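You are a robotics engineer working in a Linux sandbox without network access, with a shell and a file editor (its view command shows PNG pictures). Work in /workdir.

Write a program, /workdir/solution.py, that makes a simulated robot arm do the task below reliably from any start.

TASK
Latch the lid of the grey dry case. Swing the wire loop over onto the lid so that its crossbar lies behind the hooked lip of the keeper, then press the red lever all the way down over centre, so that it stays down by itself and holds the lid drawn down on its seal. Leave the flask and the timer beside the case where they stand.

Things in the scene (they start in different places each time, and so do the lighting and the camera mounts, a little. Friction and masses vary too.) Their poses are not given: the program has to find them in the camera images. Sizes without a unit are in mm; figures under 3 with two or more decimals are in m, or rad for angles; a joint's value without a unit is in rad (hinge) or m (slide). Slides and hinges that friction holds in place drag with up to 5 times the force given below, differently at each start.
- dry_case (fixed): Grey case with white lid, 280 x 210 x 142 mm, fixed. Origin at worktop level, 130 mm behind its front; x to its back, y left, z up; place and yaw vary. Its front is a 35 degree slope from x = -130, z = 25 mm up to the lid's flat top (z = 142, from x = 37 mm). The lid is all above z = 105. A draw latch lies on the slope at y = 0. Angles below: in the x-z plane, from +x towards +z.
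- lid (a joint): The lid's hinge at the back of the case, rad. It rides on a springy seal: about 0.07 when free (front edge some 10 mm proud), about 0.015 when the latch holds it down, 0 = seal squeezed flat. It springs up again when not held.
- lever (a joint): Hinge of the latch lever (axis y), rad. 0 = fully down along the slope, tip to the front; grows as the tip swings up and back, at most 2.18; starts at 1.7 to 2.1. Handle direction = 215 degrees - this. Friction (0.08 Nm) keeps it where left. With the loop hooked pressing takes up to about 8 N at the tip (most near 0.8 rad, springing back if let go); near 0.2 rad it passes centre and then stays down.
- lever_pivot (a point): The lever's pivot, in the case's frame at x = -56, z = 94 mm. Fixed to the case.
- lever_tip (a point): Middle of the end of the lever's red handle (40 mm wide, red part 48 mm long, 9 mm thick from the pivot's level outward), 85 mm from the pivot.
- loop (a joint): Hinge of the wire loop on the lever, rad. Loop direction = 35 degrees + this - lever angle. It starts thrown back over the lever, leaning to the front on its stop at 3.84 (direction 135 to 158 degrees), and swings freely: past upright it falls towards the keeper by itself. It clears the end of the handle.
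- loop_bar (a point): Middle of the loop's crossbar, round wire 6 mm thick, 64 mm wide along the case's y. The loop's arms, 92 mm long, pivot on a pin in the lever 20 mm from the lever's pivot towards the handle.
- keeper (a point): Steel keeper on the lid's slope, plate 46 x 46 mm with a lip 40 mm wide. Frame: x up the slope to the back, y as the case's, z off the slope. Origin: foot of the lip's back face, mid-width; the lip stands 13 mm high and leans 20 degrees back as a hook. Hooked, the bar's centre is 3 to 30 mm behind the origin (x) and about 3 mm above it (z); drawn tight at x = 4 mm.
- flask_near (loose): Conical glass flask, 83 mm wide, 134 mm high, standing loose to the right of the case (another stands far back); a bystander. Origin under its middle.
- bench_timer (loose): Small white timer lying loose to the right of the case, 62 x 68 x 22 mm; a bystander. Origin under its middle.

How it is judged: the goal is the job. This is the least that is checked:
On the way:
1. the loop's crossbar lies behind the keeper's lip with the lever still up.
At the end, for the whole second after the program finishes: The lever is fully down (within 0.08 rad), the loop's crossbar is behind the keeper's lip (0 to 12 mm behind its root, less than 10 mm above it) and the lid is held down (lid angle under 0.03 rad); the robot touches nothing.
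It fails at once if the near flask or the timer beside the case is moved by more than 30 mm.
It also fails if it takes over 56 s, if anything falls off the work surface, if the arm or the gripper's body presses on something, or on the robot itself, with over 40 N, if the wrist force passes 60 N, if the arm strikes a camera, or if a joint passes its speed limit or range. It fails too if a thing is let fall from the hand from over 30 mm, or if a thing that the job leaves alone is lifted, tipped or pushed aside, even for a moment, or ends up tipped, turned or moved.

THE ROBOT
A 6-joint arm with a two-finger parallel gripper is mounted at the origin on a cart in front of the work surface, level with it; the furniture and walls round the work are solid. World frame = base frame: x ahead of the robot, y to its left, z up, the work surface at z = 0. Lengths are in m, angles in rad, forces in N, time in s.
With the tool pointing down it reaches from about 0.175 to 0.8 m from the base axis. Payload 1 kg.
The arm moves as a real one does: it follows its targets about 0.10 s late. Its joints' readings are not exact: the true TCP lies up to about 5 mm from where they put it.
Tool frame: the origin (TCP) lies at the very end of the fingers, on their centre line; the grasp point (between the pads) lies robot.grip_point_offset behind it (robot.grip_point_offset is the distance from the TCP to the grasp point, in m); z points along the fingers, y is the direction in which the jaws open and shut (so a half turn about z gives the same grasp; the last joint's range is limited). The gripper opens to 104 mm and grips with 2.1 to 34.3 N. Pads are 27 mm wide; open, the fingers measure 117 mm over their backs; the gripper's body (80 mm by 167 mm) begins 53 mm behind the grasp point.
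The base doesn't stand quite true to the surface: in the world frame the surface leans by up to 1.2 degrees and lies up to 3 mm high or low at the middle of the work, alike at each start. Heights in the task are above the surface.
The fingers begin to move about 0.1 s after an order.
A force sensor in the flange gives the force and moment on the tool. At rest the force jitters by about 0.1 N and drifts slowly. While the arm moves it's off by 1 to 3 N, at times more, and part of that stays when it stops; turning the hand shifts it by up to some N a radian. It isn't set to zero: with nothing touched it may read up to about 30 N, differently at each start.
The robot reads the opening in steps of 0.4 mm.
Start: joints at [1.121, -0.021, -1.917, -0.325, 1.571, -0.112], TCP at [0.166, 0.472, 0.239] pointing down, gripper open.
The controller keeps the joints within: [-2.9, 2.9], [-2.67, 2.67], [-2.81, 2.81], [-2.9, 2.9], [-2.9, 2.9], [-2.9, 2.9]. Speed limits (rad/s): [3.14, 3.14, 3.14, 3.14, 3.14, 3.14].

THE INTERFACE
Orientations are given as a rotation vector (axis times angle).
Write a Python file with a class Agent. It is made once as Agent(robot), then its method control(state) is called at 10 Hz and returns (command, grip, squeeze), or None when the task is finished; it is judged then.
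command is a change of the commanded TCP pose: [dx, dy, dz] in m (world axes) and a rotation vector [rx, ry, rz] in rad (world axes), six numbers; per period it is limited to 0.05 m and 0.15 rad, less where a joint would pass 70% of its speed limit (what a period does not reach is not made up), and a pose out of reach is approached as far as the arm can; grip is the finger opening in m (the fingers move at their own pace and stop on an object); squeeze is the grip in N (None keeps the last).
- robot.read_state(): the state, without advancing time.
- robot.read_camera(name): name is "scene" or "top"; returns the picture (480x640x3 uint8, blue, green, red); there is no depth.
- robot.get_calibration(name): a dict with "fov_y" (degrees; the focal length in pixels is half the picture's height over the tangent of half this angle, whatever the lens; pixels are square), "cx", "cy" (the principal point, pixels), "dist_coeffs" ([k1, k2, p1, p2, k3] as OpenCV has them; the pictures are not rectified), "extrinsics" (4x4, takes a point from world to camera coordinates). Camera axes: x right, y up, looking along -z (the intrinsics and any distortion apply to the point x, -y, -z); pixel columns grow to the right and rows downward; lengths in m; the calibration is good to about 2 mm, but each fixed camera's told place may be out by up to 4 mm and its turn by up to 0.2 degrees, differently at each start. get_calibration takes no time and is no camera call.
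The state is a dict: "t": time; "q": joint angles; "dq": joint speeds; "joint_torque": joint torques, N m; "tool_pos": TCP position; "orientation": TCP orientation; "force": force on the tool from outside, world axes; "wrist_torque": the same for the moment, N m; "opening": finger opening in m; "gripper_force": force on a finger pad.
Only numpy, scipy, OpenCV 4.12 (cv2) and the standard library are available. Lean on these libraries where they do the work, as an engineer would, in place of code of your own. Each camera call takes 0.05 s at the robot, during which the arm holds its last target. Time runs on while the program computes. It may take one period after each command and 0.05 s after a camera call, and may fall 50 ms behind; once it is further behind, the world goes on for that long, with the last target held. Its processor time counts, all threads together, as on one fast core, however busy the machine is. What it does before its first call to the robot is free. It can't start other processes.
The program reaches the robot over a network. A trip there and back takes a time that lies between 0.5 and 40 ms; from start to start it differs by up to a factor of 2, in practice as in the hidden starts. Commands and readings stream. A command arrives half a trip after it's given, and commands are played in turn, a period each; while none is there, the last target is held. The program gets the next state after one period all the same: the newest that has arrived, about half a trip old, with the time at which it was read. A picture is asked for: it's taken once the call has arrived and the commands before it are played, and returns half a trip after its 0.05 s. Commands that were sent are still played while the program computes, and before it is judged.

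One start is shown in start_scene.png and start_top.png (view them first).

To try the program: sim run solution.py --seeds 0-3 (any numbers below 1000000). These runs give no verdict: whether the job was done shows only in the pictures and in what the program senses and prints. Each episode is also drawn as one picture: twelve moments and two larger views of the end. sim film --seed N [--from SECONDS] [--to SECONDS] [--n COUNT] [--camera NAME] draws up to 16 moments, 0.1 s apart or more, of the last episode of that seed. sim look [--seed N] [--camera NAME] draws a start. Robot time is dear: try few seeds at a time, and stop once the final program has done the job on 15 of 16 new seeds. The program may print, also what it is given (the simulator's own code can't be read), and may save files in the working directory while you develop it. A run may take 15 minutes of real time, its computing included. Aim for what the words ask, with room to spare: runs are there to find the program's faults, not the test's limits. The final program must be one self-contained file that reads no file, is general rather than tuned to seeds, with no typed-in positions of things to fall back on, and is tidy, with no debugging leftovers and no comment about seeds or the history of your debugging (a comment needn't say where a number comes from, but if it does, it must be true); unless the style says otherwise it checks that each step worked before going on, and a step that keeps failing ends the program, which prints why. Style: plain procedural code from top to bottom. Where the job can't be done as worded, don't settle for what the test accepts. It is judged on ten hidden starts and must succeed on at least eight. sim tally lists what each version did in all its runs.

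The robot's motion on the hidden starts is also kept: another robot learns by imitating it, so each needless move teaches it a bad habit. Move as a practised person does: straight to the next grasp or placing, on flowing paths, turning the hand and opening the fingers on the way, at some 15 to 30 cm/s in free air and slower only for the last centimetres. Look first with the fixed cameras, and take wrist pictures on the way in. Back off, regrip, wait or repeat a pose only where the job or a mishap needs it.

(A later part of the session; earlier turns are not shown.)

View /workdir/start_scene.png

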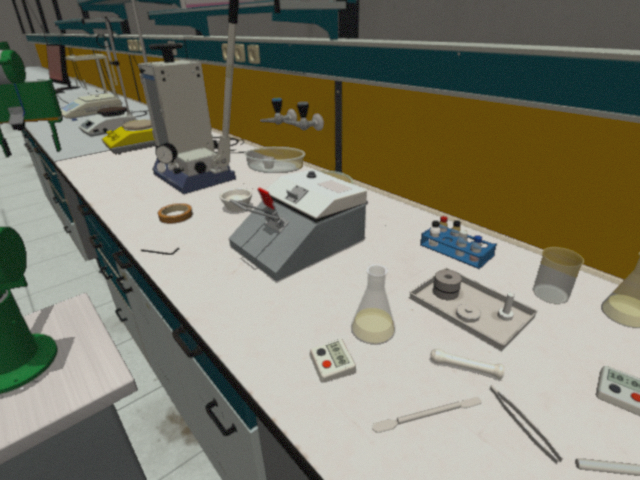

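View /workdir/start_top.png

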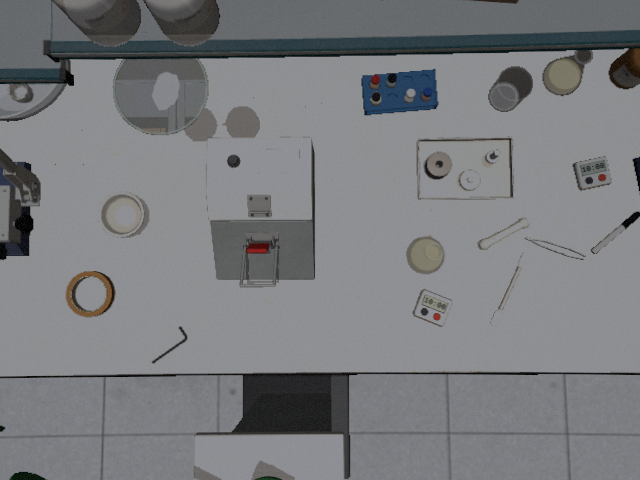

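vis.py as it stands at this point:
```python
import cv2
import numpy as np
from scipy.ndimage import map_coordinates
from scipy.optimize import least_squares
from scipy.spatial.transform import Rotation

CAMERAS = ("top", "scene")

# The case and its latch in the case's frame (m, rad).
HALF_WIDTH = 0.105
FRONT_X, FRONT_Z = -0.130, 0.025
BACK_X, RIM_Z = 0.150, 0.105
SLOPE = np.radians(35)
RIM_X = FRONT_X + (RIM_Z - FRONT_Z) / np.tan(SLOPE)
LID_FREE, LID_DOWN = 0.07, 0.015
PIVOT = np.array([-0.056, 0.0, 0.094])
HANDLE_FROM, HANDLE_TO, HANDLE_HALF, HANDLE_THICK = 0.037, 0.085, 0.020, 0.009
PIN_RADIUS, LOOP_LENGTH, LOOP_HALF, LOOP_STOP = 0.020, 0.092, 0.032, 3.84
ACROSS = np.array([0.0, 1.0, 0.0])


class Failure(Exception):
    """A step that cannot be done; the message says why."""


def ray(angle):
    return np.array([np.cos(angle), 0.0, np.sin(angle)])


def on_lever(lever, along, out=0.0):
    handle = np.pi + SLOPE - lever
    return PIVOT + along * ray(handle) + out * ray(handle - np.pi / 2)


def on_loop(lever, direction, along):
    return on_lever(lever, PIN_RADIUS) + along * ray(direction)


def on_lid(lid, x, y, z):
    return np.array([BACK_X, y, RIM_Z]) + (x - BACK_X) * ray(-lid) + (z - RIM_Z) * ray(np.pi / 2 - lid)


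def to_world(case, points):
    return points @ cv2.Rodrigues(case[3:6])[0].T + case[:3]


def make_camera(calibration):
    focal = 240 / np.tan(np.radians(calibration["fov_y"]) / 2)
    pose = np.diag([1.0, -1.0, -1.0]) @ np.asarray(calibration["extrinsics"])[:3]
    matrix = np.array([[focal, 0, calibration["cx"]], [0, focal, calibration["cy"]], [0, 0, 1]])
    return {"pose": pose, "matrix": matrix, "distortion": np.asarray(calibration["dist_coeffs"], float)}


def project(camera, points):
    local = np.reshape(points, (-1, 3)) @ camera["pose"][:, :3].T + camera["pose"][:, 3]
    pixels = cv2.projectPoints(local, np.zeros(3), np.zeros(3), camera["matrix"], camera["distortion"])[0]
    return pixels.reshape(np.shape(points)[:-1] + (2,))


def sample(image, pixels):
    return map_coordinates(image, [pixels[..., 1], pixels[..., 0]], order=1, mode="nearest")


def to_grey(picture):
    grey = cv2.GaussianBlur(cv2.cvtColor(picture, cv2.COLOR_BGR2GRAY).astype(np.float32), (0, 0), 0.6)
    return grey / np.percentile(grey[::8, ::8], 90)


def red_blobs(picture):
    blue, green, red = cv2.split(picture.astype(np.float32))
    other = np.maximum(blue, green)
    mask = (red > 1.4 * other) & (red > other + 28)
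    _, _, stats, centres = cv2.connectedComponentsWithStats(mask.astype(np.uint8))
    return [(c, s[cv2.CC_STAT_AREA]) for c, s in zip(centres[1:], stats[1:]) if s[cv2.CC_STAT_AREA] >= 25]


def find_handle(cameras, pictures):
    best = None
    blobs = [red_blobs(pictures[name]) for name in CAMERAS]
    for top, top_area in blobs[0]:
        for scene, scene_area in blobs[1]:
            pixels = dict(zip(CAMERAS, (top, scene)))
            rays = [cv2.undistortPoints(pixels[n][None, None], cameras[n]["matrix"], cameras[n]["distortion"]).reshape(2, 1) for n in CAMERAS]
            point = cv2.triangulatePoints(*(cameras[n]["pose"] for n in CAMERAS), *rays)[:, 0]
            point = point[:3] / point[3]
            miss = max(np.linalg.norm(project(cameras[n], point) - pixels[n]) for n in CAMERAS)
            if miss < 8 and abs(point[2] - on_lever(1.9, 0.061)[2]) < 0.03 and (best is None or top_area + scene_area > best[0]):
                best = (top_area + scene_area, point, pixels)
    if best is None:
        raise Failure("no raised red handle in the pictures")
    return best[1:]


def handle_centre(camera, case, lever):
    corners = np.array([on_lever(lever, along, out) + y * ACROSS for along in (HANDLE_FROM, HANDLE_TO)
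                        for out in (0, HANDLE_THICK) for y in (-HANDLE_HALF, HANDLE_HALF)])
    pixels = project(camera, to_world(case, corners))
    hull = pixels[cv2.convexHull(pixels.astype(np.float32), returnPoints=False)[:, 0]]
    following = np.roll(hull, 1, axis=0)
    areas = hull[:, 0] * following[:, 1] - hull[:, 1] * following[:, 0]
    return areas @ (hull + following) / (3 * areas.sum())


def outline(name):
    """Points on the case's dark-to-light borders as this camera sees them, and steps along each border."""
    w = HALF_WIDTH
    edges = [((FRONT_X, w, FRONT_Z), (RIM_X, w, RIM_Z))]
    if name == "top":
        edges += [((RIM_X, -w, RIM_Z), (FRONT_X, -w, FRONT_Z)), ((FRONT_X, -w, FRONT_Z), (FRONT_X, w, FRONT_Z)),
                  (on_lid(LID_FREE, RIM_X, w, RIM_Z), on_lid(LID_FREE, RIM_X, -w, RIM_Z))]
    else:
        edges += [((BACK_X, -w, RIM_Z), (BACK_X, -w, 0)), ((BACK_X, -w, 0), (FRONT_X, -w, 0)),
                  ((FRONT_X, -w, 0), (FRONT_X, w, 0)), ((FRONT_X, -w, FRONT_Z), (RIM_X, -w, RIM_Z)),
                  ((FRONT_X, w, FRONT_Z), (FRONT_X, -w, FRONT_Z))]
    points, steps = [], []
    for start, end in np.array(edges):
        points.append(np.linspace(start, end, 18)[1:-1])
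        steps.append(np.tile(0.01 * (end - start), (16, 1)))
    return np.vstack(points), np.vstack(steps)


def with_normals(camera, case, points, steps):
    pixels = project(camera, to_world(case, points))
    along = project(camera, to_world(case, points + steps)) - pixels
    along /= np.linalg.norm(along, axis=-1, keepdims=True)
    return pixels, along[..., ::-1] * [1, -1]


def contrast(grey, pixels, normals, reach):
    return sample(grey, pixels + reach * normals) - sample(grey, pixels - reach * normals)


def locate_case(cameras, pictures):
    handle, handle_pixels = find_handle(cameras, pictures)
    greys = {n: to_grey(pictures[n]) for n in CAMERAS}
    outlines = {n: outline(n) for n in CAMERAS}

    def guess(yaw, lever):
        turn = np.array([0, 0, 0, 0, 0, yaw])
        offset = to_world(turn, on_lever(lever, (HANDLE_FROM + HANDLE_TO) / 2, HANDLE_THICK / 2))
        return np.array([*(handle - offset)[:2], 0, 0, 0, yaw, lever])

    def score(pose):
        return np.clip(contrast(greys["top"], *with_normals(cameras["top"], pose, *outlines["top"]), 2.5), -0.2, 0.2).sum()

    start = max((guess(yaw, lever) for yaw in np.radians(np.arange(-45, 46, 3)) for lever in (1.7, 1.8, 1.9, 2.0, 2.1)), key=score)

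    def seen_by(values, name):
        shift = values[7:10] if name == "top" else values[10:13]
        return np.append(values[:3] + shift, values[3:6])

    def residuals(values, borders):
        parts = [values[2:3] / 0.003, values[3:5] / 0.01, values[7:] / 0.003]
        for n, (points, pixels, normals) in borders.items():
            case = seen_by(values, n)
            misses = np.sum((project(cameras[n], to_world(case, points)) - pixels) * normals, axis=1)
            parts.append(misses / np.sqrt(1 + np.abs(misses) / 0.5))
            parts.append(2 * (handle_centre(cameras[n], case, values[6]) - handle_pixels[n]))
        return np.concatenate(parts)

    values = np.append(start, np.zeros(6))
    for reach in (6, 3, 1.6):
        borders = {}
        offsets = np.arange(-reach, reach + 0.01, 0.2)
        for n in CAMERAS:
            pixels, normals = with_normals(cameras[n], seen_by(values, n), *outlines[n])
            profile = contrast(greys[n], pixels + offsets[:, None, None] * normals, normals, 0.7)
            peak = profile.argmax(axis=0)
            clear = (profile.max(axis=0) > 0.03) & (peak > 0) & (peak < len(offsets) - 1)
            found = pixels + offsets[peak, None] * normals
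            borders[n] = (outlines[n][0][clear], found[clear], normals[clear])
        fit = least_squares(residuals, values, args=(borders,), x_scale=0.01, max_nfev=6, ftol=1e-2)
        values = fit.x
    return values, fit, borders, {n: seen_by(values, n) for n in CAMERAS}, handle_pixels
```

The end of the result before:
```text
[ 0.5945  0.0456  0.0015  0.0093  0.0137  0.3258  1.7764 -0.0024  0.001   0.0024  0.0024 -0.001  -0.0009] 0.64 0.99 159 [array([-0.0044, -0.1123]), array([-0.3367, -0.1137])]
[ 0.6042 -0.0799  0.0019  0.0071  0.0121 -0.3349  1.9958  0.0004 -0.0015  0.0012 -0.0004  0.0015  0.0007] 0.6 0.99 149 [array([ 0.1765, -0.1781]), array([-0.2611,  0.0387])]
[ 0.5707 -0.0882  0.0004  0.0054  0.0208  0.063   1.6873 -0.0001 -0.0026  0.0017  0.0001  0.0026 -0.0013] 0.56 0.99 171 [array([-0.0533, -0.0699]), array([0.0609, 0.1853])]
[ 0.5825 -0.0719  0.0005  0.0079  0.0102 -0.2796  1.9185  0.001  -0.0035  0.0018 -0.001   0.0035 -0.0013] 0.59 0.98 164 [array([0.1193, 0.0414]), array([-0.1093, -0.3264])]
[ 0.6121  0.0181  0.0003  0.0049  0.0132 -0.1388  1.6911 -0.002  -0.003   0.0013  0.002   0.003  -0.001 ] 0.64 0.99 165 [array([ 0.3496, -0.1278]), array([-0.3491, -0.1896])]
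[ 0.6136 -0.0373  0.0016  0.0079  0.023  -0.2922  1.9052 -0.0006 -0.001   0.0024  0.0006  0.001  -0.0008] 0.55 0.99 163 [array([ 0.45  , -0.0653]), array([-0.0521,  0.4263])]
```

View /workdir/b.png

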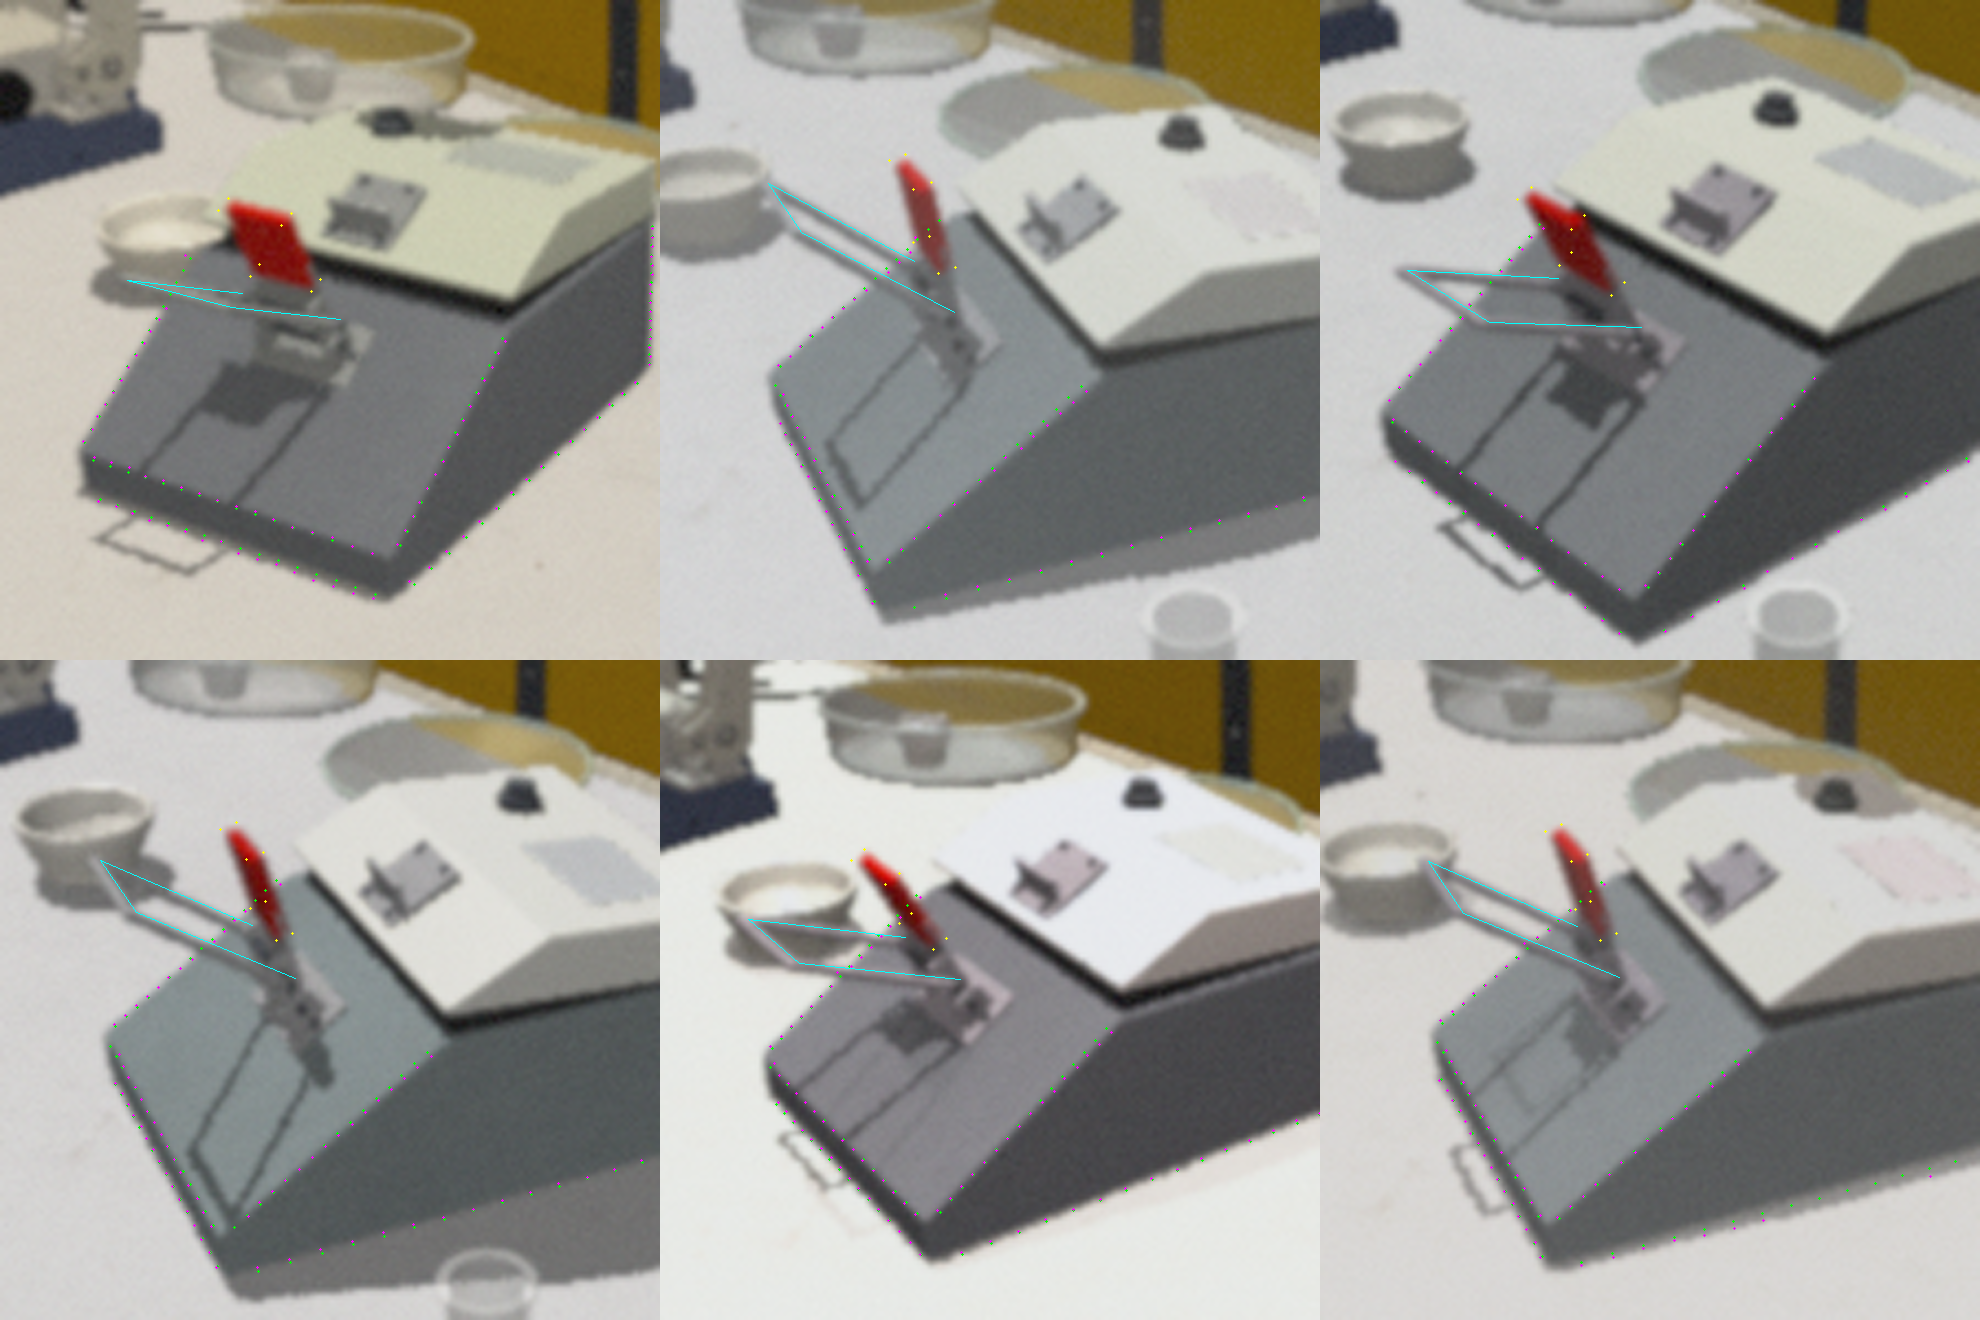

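```bash
cd /workdir; python3 - <<'E'
s=open('vis.py').read()
s=s.replace('from scipy.ndimage','from scipy.interpolate import CubicSpline\nfrom scipy.ndimage')
s=s.replace("return values, fit, borders, {n: seen_by(values, n) for n in CAMERAS}, handle_pixels","return values[:6], values[6], {n: seen_by(values, n) for n in CAMERAS}")
s+='''

PERIOD = 0.1
ACCELERATION = 0.6
PINCH_RADIUS = 0.083
PRESS_RADIUS = 0.066
PAD_HALF = 0.0135
UP = np.array([0, 0, 1.0])


def step(arm, position=None, turn=None):
    position = arm["position"] if position is None else position
    turn = arm["turn"] if turn is None else turn
    command = np.append(position - arm["position"], (turn * arm["turn"].inv()).as_rotvec())
    arm["position"], arm["turn"] = position, turn
    arm["state"] = yield command, arm["grip"], arm["squeeze"]


def timed_path(points, speeds, end_speed=0.0):
    knots = np.append(0, np.cumsum(np.linalg.norm(np.diff(points, axis=0), axis=1)))
    along = np.linspace(0, knots[-1], 400)
    gaps = along[:, None] - along
    limit = np.interp(along, knots, np.broadcast_to(speeds, len(knots)))
    limit[0], limit[-1] = 0, end_speed
    speed = np.sqrt(np.min(limit ** 2 + 2 * ACCELERATION * np.abs(gaps), axis=1))
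    times = np.append(0, np.cumsum(2 * np.diff(along) / (speed[1:] + speed[:-1])))
    ticks = np.linspace(0, times[-1], int(np.ceil(times[-1] / PERIOD)) + 1)[1:]
    reached = np.interp(ticks, times, along)
    return CubicSpline(knots, points, bc_type="natural")(reached), reached / knots[-1]


def follow(arm, points, speeds, turn=None):
    first = arm["turn"]
    change = np.zeros(3) if turn is None else (turn * first.inv()).as_rotvec()
    for position, share in zip(*timed_path(np.vstack([arm["position"], points]), speeds)):
        yield from step(arm, position, Rotation.from_rotvec(min(1, share / 0.9) * change) * first)


def press_point(lever):
    return on_lever(lever, PRESS_RADIUS, HANDLE_THICK + PAD_HALF * abs(np.sin(SLOPE - lever)))


def wait(arm,n):
    for _ in range(n): yield from step(arm)

def job(robot, state):
    cameras = {n: make_camera(robot.get_calibration(n)) for n in CAMERAS}
    pictures = {n: robot.read_camera(n) for n in CAMERAS}
    case, lever, views = locate_case(cameras, pictures)
    LOG.update(case=case,lever=lever,views=views,cameras=cameras,start=pictures)
    arm = {"state": state, "position": state["tool_pos"], "turn": Rotation.from_rotvec(state["orientation"]), "grip": 0.1, "squeeze": 3.0}
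    LOG['arm']=arm
    turn = Rotation.from_rotvec(case[3:]) * Rotation.from_euler("x", np.pi)
    thrown = SLOPE + LOOP_STOP - lever
    hold = lambda d: on_loop(lever, d, PINCH_RADIUS) - robot.grip_point_offset * UP
    grasp = to_world(case, hold(thrown))
    back = arm["position"] - grasp; back[2]=0; back/=np.linalg.norm(back)
    yield from follow(arm, [grasp + 0.12*back + 0.075 * UP, grasp + 0.025*back+0.055*UP, grasp + 0.002*back+0.02 * UP, grasp], [0.3,0.3,0.2,0.12,0.08], turn)
    mark('close'); arm["grip"] = 0.05
    yield from wait(arm,8)
    snap(robot,'pinched')
    mark('swing')
    yield from follow(arm, to_world(case, np.array([hold(d) for d in np.linspace(thrown, np.radians(42), 12)[1:]])), 0.14)
    mark('release'); 
    yield from wait(arm,2)
    snap(robot,'held')
    arm["grip"] = 0.086
    yield from wait(arm,4)
    snap(robot,'released')
    mark('toward')
    arm["grip"] = 0.0; arm['squeeze']=20
    yield from follow(arm, to_world(case, np.array([press_point(2.18)+[0.015,0,0.008]])), 0.15)
    yield from wait(arm,6)
    snap(robot,'hooked')
    mark('press')
    f0=arm['state']['force']
    yield from follow(arm, to_world(case, np.array([press_point(a) for a in np.linspace(2.1,0.25,12)])), 0.1)
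    mark('seat')
    for a in np.arange(0.22,-0.25,-0.025):
        yield from step(arm,to_world(case,press_point(a)))
        if np.linalg.norm(arm['state']['force']-f0)>20: break
    mark('leave %.2f'%a)
    yield from follow(arm, to_world(case, np.array([press_point(0)+0.05*ray(np.radians(115))])), 0.15)
    yield from wait(arm,2)
    snap(robot,'end')

import pickle,time
LOG={'rows':[],'pics':{}}
def mark(m): LOG['rows'].append(m)
def snap(robot,m): LOG['pics'][m]=({n:robot.read_camera(n) for n in CAMERAS},robot.read_state())

class Agent:
    def __init__(self, robot):
        self.robot=robot; self.job=None
    def control(self, state):
        try:
            if self.job is None:
                self.job=job(self.robot,state); return next(self.job)
            LOG['rows'].append((state,LOG['arm']['position']))
            return self.job.send(state)
        except StopIteration:
            print(LOG['case'],LOG['lever'])
            pickle.dump(LOG,open('d/r_%.3f.pkl'%LOG['case'][5],'wb'))
'''
open('dev.py','w').write(s)
E
cat > show.py <<'E'
import pickle,sys
from dev import *
np.set_printoptions(precision=1,suppress=True,linewidth=200,floatmode='fixed')
L=pickle.load(open(sys.argv[1],'rb'));c=L['case'];R=cv2.Rodrigues(c[3:])[0]
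f0=None
for r in L['rows']:
    if isinstance(r,str): print(r);continue
    s,p=r
    if f0 is None:f0=s['force']
    print('%.2f'%s['t'],(p-c[:3])@R*1e3,(s['tool_pos']-c[:3])@R*1e3,'F',(s['force']-f0)@R,'op %.1f g %.1f'%(s['opening']*1e3,s['gripper_force']))
E
sim run dev.py --seeds 1; python3 show.py d/r_*.pkl; ls pics
```

```text
seed 1: ran (12.61 s, 0.12 s of it while the program computed)
  peaks (forces smoothed over 0.04 s; joint_speed as a share of its limit): {'wrist_N': 35.32, 'joint_speed': 0.24}
  printed:
    [0.59460669 0.04565198 0.00163391 0.00969664 0.01319553 0.32679056] 1.7740342798312574
seed 1 drawn, picture: /workdir/pics/film_7_1.png
1 run
0.33 [-274.0  540.5  223.9] [-274.4  543.0  224.2] F [0.0 0.0 0.0] op 103.7 g 0.0
0.42 [-271.9  532.4  223.5] [-272.7  540.1  225.2] F [-0.1  0.6  0.4] op 100.6 g 0.0
0.53 [-268.6  518.8  222.7] [-270.0  531.7  225.6] F [0.1 1.1 0.5] op 100.2 g 0.0
0.62 [-263.8  499.8  221.7] [-266.0  517.8  225.4] F [ 0.1  1.0 -0.2] op 99.8 g 0.0
0.72 [-257.7  475.4  220.5] [-260.9  498.4  224.7] F [-0.6 -0.1 -2.6] op 99.8 g 0.0
0.82 [-250.8  447.7  219.1] [-254.6  474.2  223.5] F [-0.8 -0.0 -0.6] op 99.8 g 0.0
0.93 [-243.8  420.0  217.7] [-247.5  447.3  222.4] F [-1.5  0.4 -1.3] op 99.8 g 0.0
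1.02 [-236.8  392.0  216.5] [-240.5  419.5  221.1] F [-1.6 -0.3 -0.1] op 99.8 g 0.0
1.12 [-229.8  364.0  215.3] [-233.5  391.6  219.8] F [-1.2 -0.2 -0.6] op 99.8 g 0.0
1.23 [-222.7  335.8  214.2] [-226.5  363.6  218.7] F [-2.2  0.1  0.1] op 99.8 g 0.0
1.32 [-215.6  307.4  213.3] [-219.5  335.4  217.6] F [-0.7 -0.2  0.6] op 99.8 g 0.0
1.43 [-208.4  278.7  212.5] [-212.4  307.0  216.7] F [ 1.2 -0.0 -1.0] op 99.8 g 0.0
1.52 [-201.2  249.8  211.8] [-205.2  278.4  215.9] F [-1.2 -0.3  0.3] op 99.8 g 0.0
1.62 [-193.9  220.6  211.4] [-198.2  249.5  215.0] F [-2.2  1.0 -1.1] op 99.8 g 0.0
1.73 [-186.5  191.2  211.1] [-191.2  220.4  214.8] F [-3.1 -0.1  0.1] op 99.8 g 0.0
1.82 [-179.1  161.4  211.0] [-184.9  191.1  213.3] F [-1.4  0.8  1.5] op 99.8 g 0.0
1.93 [-171.5  131.2  211.2] [-177.4  161.4  213.3] F [-1.2 -0.4  0.6] op 99.8 g 0.0
2.02 [-164.0  101.2  211.5] [-170.0  131.5  213.5] F [-2.7 -0.1 -0.7] op 99.8 g 0.0
2.12 [-157.3   74.1  210.5] [-162.6  101.8  213.6] F [-2.8  1.7  0.1] op 99.8 g 0.0
2.23 [-151.5   51.1  206.2] [-156.2   73.7  212.3] F [ 0.3  0.3 -0.0] op 99.8 g 0.0
2.33 [-146.7   32.3  197.9] [-150.7   50.4  207.9] F [-2.4 -0.1  0.7] op 99.8 g 0.0
2.42 [-142.9   17.7  185.9] [-146.2   31.4  199.7] F [-3.3 -0.7  0.3] op 99.8 g 0.0
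2.52 [-140.4    8.0  172.7] [-142.2   16.8  188.8] F [-3.0  0.9  1.1] op 99.8 g 0.0
2.62 [-139.0    2.8  160.2] [-139.3    6.9  176.8] F [-2.8  0.7  0.8] op 99.8 g 0.0
2.73 [-138.4    0.7  149.4] [-138.0    1.5  164.5] F [-3.4 -1.0 -0.1] op 99.8 g 0.0
2.83 [-138.2    0.1  141.0] [-137.4   -0.8  153.8] F [-3.0 -0.1  0.3] op 99.8 g 0.0
2.92 [-138.1   -0.0  138.1] [-137.0   -1.1  145.9] F [-3.9  0.2 -0.3] op 99.8 g 0.0
close
3.02 [-138.1   -0.0  138.1] [-136.2   -0.2  142.6] F [-2.9 -0.5  0.4] op 99.8 g 0.0
3.12 [-138.1   -0.0  138.1] [-135.5    0.8  142.1] F [-3.2 -0.0  0.4] op 84.4 g 0.0
3.23 [-138.1   -0.0  138.1] [-136.2   -2.1  142.1] F [-1.7 -2.5 -0.7] op 70.0 g 2.4
3.33 [-138.1   -0.0  138.1] [-136.2   -2.1  142.1] F [-2.9 -2.6  0.2] op 70.0 g 3.0
3.42 [-138.1   -0.0  138.1] [-136.2   -2.0  142.1] F [-2.7 -3.3  0.6] op 70.0 g 3.0
3.52 [-138.1   -0.0  138.1] [-136.1   -2.0  142.1] F [-3.0 -5.0  0.9] op 70.0 g 3.0
3.62 [-138.1   -0.0  138.1] [-136.1   -1.9  142.1] F [-2.8 -5.4  0.7] op 70.0 g 3.0
3.73 [-138.1   -0.0  138.1] [-136.1   -1.9  142.1] F [-2.7 -5.4  0.6] op 70.0 g 3.0
swing
3.94 [-136.7   -0.0  140.6] [-136.2   -1.8  142.2] F [-2.5 -5.7 -0.5] op 70.0 g 3.0
4.04 [-132.1   -0.0  148.1] [-135.4   -1.3  143.7] F [-3.2 -4.9 -2.0] op 71.2 g 3.0
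4.14 [-123.6   -0.0  158.6] [-131.0   -1.3  150.2] F [-3.7 -5.2 -0.6] op 71.2 g 3.0
4.24 [-113.2   -0.0  167.7] [-122.4   -1.7  160.4] F [-3.9 -5.9 -1.0] op 70.4 g 3.0
4.34 [-101.4   -0.0  174.9] [-112.0   -1.8  169.5] F [-4.0 -6.1 -0.6] op 70.4 g 3.0
4.44 [-88.5  -0.0 180.1] [-100.3   -2.0  176.6] F [-4.0 -6.5 -0.1] op 70.0 g 3.0
4.54 [-75.0   0.0 183.1] [-87.5  -2.1 181.8] F [-3.2 -6.0  0.0] op 70.0 g 3.0
4.64 [-61.2   0.0 183.8] [-74.0  -2.3 184.8] F [-3.0 -6.7  0.2] op 70.0 g 3.0
4.74 [-47.5   0.0 182.2] [-60.2  -2.4 185.5] F [-2.6 -6.3 -0.0] op 70.0 g 3.0
4.84 [-34.2   0.0 178.3] [-46.6  -2.6 184.0] F [-3.1 -5.9  0.4] op 70.0 g 3.0
4.94 [-21.7  -0.0 172.3] [-33.4  -2.7 180.2] F [-3.0 -6.2  0.7] op 70.0 g 3.0
5.04 [-10.7   0.0 164.5] [-21.0  -2.8 174.4] F [-3.8 -5.1  0.9] op 70.0 g 3.0
5.14 [ -4.3  -0.0 158.5] [-10.8  -2.9 167.3] F [-2.3 -6.4  1.3] op 70.0 g 3.0
5.24 [ -2.2  -0.0 156.4] [ -4.6  -2.9 161.7] F [-2.5 -5.0 -0.2] op 70.0 g 3.0
release
5.34 [ -2.2  -0.0 156.4] [ -2.3  -2.9 159.3] F [-3.0 -5.9  0.4] op 70.0 g 3.0
5.44 [ -2.2  -0.0 156.4] [ -1.8  -2.9 158.8] F [-3.1 -6.1  0.9] op 70.0 g 3.0
5.66 [ -2.2  -0.0 156.4] [ -1.8  -3.0 158.8] F [-3.7 -5.8  0.9] op 70.0 g 3.0
5.76 [ -2.2  -0.0 156.4] [ -0.2   2.5 158.5] F [-3.1 -0.0 -0.1] op 82.0 g 0.0
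5.86 [ -2.2  -0.0 156.4] [  0.8   6.3 158.4] F [-2.9 -0.1 -0.2] op 85.5 g 0.0
5.96 [ -2.2  -0.0 156.4] [  0.9   6.1 158.6] F [-3.5  0.4 -0.3] op 85.9 g 0.0
toward
6.17 [ -4.3  -0.0 157.9] [  1.4   6.3 159.2] F [-3.6  0.3 -0.5] op 85.9 g 0.0
6.28 [-10.4   0.0 162.2] [ -0.7   5.0 161.6] F [-3.1  0.3 -0.1] op 70.4 g 0.0
6.38 [-16.6   0.0 166.6] [ -6.6   3.6 165.7] F [-3.6  0.8 -0.6] op 43.3 g 0.0
6.47 [-18.6  -0.0 168.0] [-12.2   2.0 169.9] F [-2.1 -0.5 -0.7] op 14.7 g 0.0
6.58 [-18.6  -0.0 168.0] [-15.0   1.1 171.6] F [-2.9  0.8  0.2] op 1.9 g 0.0
6.67 [-18.6  -0.0 168.0] [-15.7   0.9 171.6] F [-2.5 -0.0 -0.3] op 0.4 g 0.0
6.78 [-18.6  -0.0 168.0] [-15.8   1.2 171.4] F [-2.6  0.2 -0.0] op 0.4 g 0.0
6.88 [-18.6  -0.0 168.0] [-15.9   1.0 171.4] F [-2.5  0.5 -0.1] op 0.4 g 0.0
6.97 [-18.6  -0.0 168.0] [-15.9   0.9 171.4] F [-2.8  0.4 -0.0] op 0.4 g 0.0
7.08 [-18.6  -0.0 168.0] [-16.0   0.8 171.5] F [-2.4  0.3  0.2] op 0.4 g 0.0
press
7.29 [-21.2  -0.0 166.8] [-16.7   0.8 171.1] F [-2.8 -0.5  0.0] op 0.4 g 0.0
7.39 [-28.8   0.0 163.5] [-19.9   0.8 169.7] F [-3.2 -0.6 -0.0] op 0.4 g 0.0
7.49 [-38.0  -0.0 161.6] [-27.2   0.8 166.8] F [-2.7 -0.0  0.5] op 0.4 g 0.0
7.59 [-47.4  -0.0 162.9] [-36.3   0.8 165.3] F [-3.0 -0.1 -0.8] op 0.4 g 0.0
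7.69 [-57.0   0.0 163.6] [-45.4   0.7 166.3] F [-3.2 -0.5 -0.3] op 0.4 g 0.0
7.79 [-66.5  -0.0 162.5] [-54.7   0.7 167.0] F [-3.7 -0.5  0.8] op 0.4 g 0.0
7.89 [-75.8   0.0 160.1] [-63.5   0.8 166.4] F [ 1.0 -0.5 -1.6] op 0.4 g 1.4
7.99 [-84.7   0.0 156.5] [-72.3   0.9 164.3] F [0.9 0.1 0.5] op 0.4 g 1.4
8.09 [-92.9  -0.0 151.6] [-80.8   1.0 161.0] F [ 0.5  0.2 -0.1] op 0.4 g 1.3
8.19 [-100.4   -0.0  145.6] [-88.8   1.1 156.4] F [ 0.9  1.2 -0.6] op 0.4 g 1.3
8.29 [-107.0   -0.0  138.7] [-96.2   1.1 150.5] F [-0.3  0.6  1.6] op 0.4 g 1.3
8.39 [-112.5    0.0  130.8] [-103.1    1.1  143.0] F [0.3 0.3 1.1] op 0.4 g 1.2
8.49 [-116.9   -0.0  122.3] [-108.9    1.0  135.2] F [1.3 0.5 0.9] op 0.4 g 1.5
8.59 [-120.0   -0.0  113.3] [-112.2    0.9  128.4] F [-1.1  2.8  5.8] op 0.4 g 3.1
8.69 [-121.9   -0.0  103.9] [-115.4    0.9  119.6] F [-4.7  3.2  8.2] op 0.4 g 4.2
8.79 [-122.9    0.0   94.4] [-117.8    1.0  109.9] F [-4.9  3.6  9.0] op 0.4 g 4.5
8.89 [-122.8   -0.0   86.3] [-118.9    0.8  100.9] F [-9.1  3.6 11.4] op 0.4 g 6.0
8.99 [-122.6   -0.0   83.6] [-119.1    0.8   93.5] F [-4.2  2.7  7.2] op 0.4 g 4.0
seat
9.09 [-122.4   -0.0   81.9] [-118.8    0.7   89.9] F [-2.7  1.8  5.8] op 0.4 g 2.9
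9.19 [-122.2   -0.0   80.6] [-118.6    0.7   87.8] F [-1.6  1.8  5.8] op 0.4 g 2.2
9.29 [-122.0   -0.0   79.2] [-118.4    0.6   86.3] F [-1.4  3.3  4.9] op 0.4 g 1.9
9.39 [-121.7   -0.0   77.8] [-118.8    0.3   84.3] F [-2.2  1.2  3.3] op 0.4 g 1.5
9.49 [-121.4   -0.0   76.4] [-119.3    0.1   81.9] F [-1.9  0.5  2.6] op 0.4 g 1.2
9.59 [-121.1   -0.0   75.1] [-119.8    0.1   79.4] F [-2.3  0.5  2.5] op 0.4 g 0.8
9.69 [-120.8   -0.0   73.7] [-119.9    0.2   77.4] F [-1.9  0.1  1.5] op 0.4 g 0.4
9.79 [-120.4   -0.0   72.3] [-119.5    0.2   76.0] F [-3.4 -0.2  1.5] op 0.4 g 0.3
9.89 [-120.0   -0.0   71.0] [-119.2    0.3   74.5] F [-3.2 -0.2  0.1] op 0.4 g 0.0
9.99 [-119.6   -0.0   69.6] [-118.6    0.6   73.2] F [-3.8 -0.0 -0.7] op 0.4 g 0.0
10.09 [-119.1   -0.0   68.2] [-118.1    0.6   72.1] F [-6.0  1.2  4.7] op 0.4 g 2.9
10.19 [-118.6   -0.0   66.9] [-117.7    0.5   71.7] F [-14.4   5.0  14.8] op 0.4 g 9.4
10.29 [-118.1   -0.0   65.5] [-117.4    0.4   71.3] F [-23.8   7.4  24.6] op 0.4 g 16.2
leave -0.08
10.39 [-119.0   -0.0   67.6] [-117.4    0.4   71.2] F [-26.3   8.4  25.2] op 0.4 g 17.1
10.49 [-121.9   -0.0   73.9] [-118.0    0.7   72.2] F [-6.3  0.8  2.6] op 0.4 g 2.2
10.59 [-126.7   -0.0   84.4] [-120.1    1.6   77.3] F [-2.1 -0.1 -1.1] op 0.4 g 0.0
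10.69 [-132.2   -0.0   96.3] [-124.3    1.4   87.3] F [-3.4 -0.7 -0.7] op 0.4 g 0.0
10.79 [-137.0   -0.0  106.8] [-129.2    1.3   98.9] F [-2.9  1.0  0.0] op 0.4 g 0.0
10.89 [-139.8   -0.0  113.1] [-133.4    1.2  108.9] F [-2.9  0.4 -0.4] op 0.4 g 0.0
10.99 [-140.8   -0.0  115.2] [-136.3    1.1  115.3] F [-2.5 -0.4  0.1] op 0.4 g 0.0
11.09 [-140.8   -0.0  115.2] [-137.6    1.0  117.8] F [-3.2 -0.1 -0.2] op 0.4 g 0.0
11.19 [-140.8   -0.0  115.2] [-138.1    1.0  118.2] F [-2.9  0.3 -0.4] op 0.4 g 0.0
film_7_1.png
look_1.png
```

View /workdir/pics/film_7_1.png

```bash
cd /workdir; sim tally; cat > sn.py <<'E'
import pickle,sys
from dev import *
L=pickle.load(open(sys.argv[1],'rb'));T=[]
for m,(p,s) in L['pics'].items():
    n='scene';cam=L['cameras'][n]
    c=project(cam,to_world(L['views'][n],np.array([-.04,0,.13]))).astype(int)-60;K=5.5
    im=cv2.resize(p[n][c[1]:c[1]+120,c[0]:c[0]+120],None,fx=K,fy=K,interpolation=cv2.INTER_CUBIC)
    P=lambda p:tuple(np.round((p-c+.5)*K-.5).astype(int))
    R=Rotation.from_rotvec(s['orientation']).as_matrix()
    for y in(-1,1): cv2.circle(im,P(project(cam,s['tool_pos']+y*R[:,1]*s['opening']/2)),2,(255,0,255),-1)
    cv2.putText(im,m,(5,20),0,.7,(255,255,255));T.append(im)
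while len(T)<6:T.append(T[0]*0)
cv2.imwrite('a.png',np.vstack([np.hstack(T[:3]),np.hstack(T[3:6])]))
E
python3 sn.py d/r_0.327.pkl
```

View /workdir/a.png

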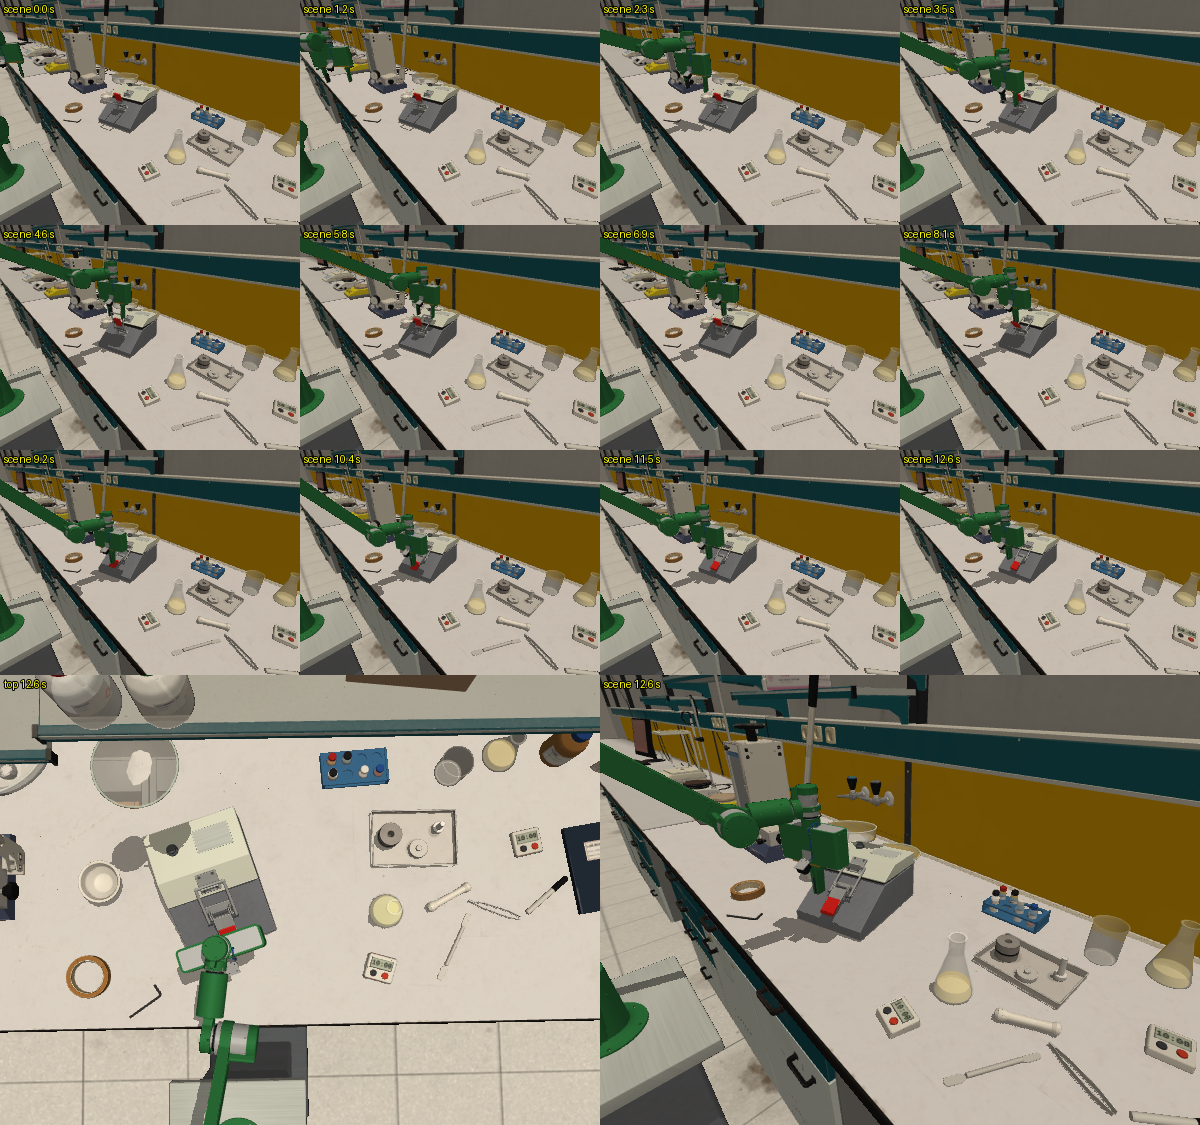

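```text
version 1, probe.py: 6 runs, on seeds 0-5; peak wrist force 0 N, highest fall 0 mm, largest shift of a thing to be left alone 0 mm
version 2, dev.py: 1 runs, on seeds 1; peak wrist force 35 N, highest fall 0 mm, largest shift of a thing to be left alone 0 mm
The program as it stands hasn't run.
```

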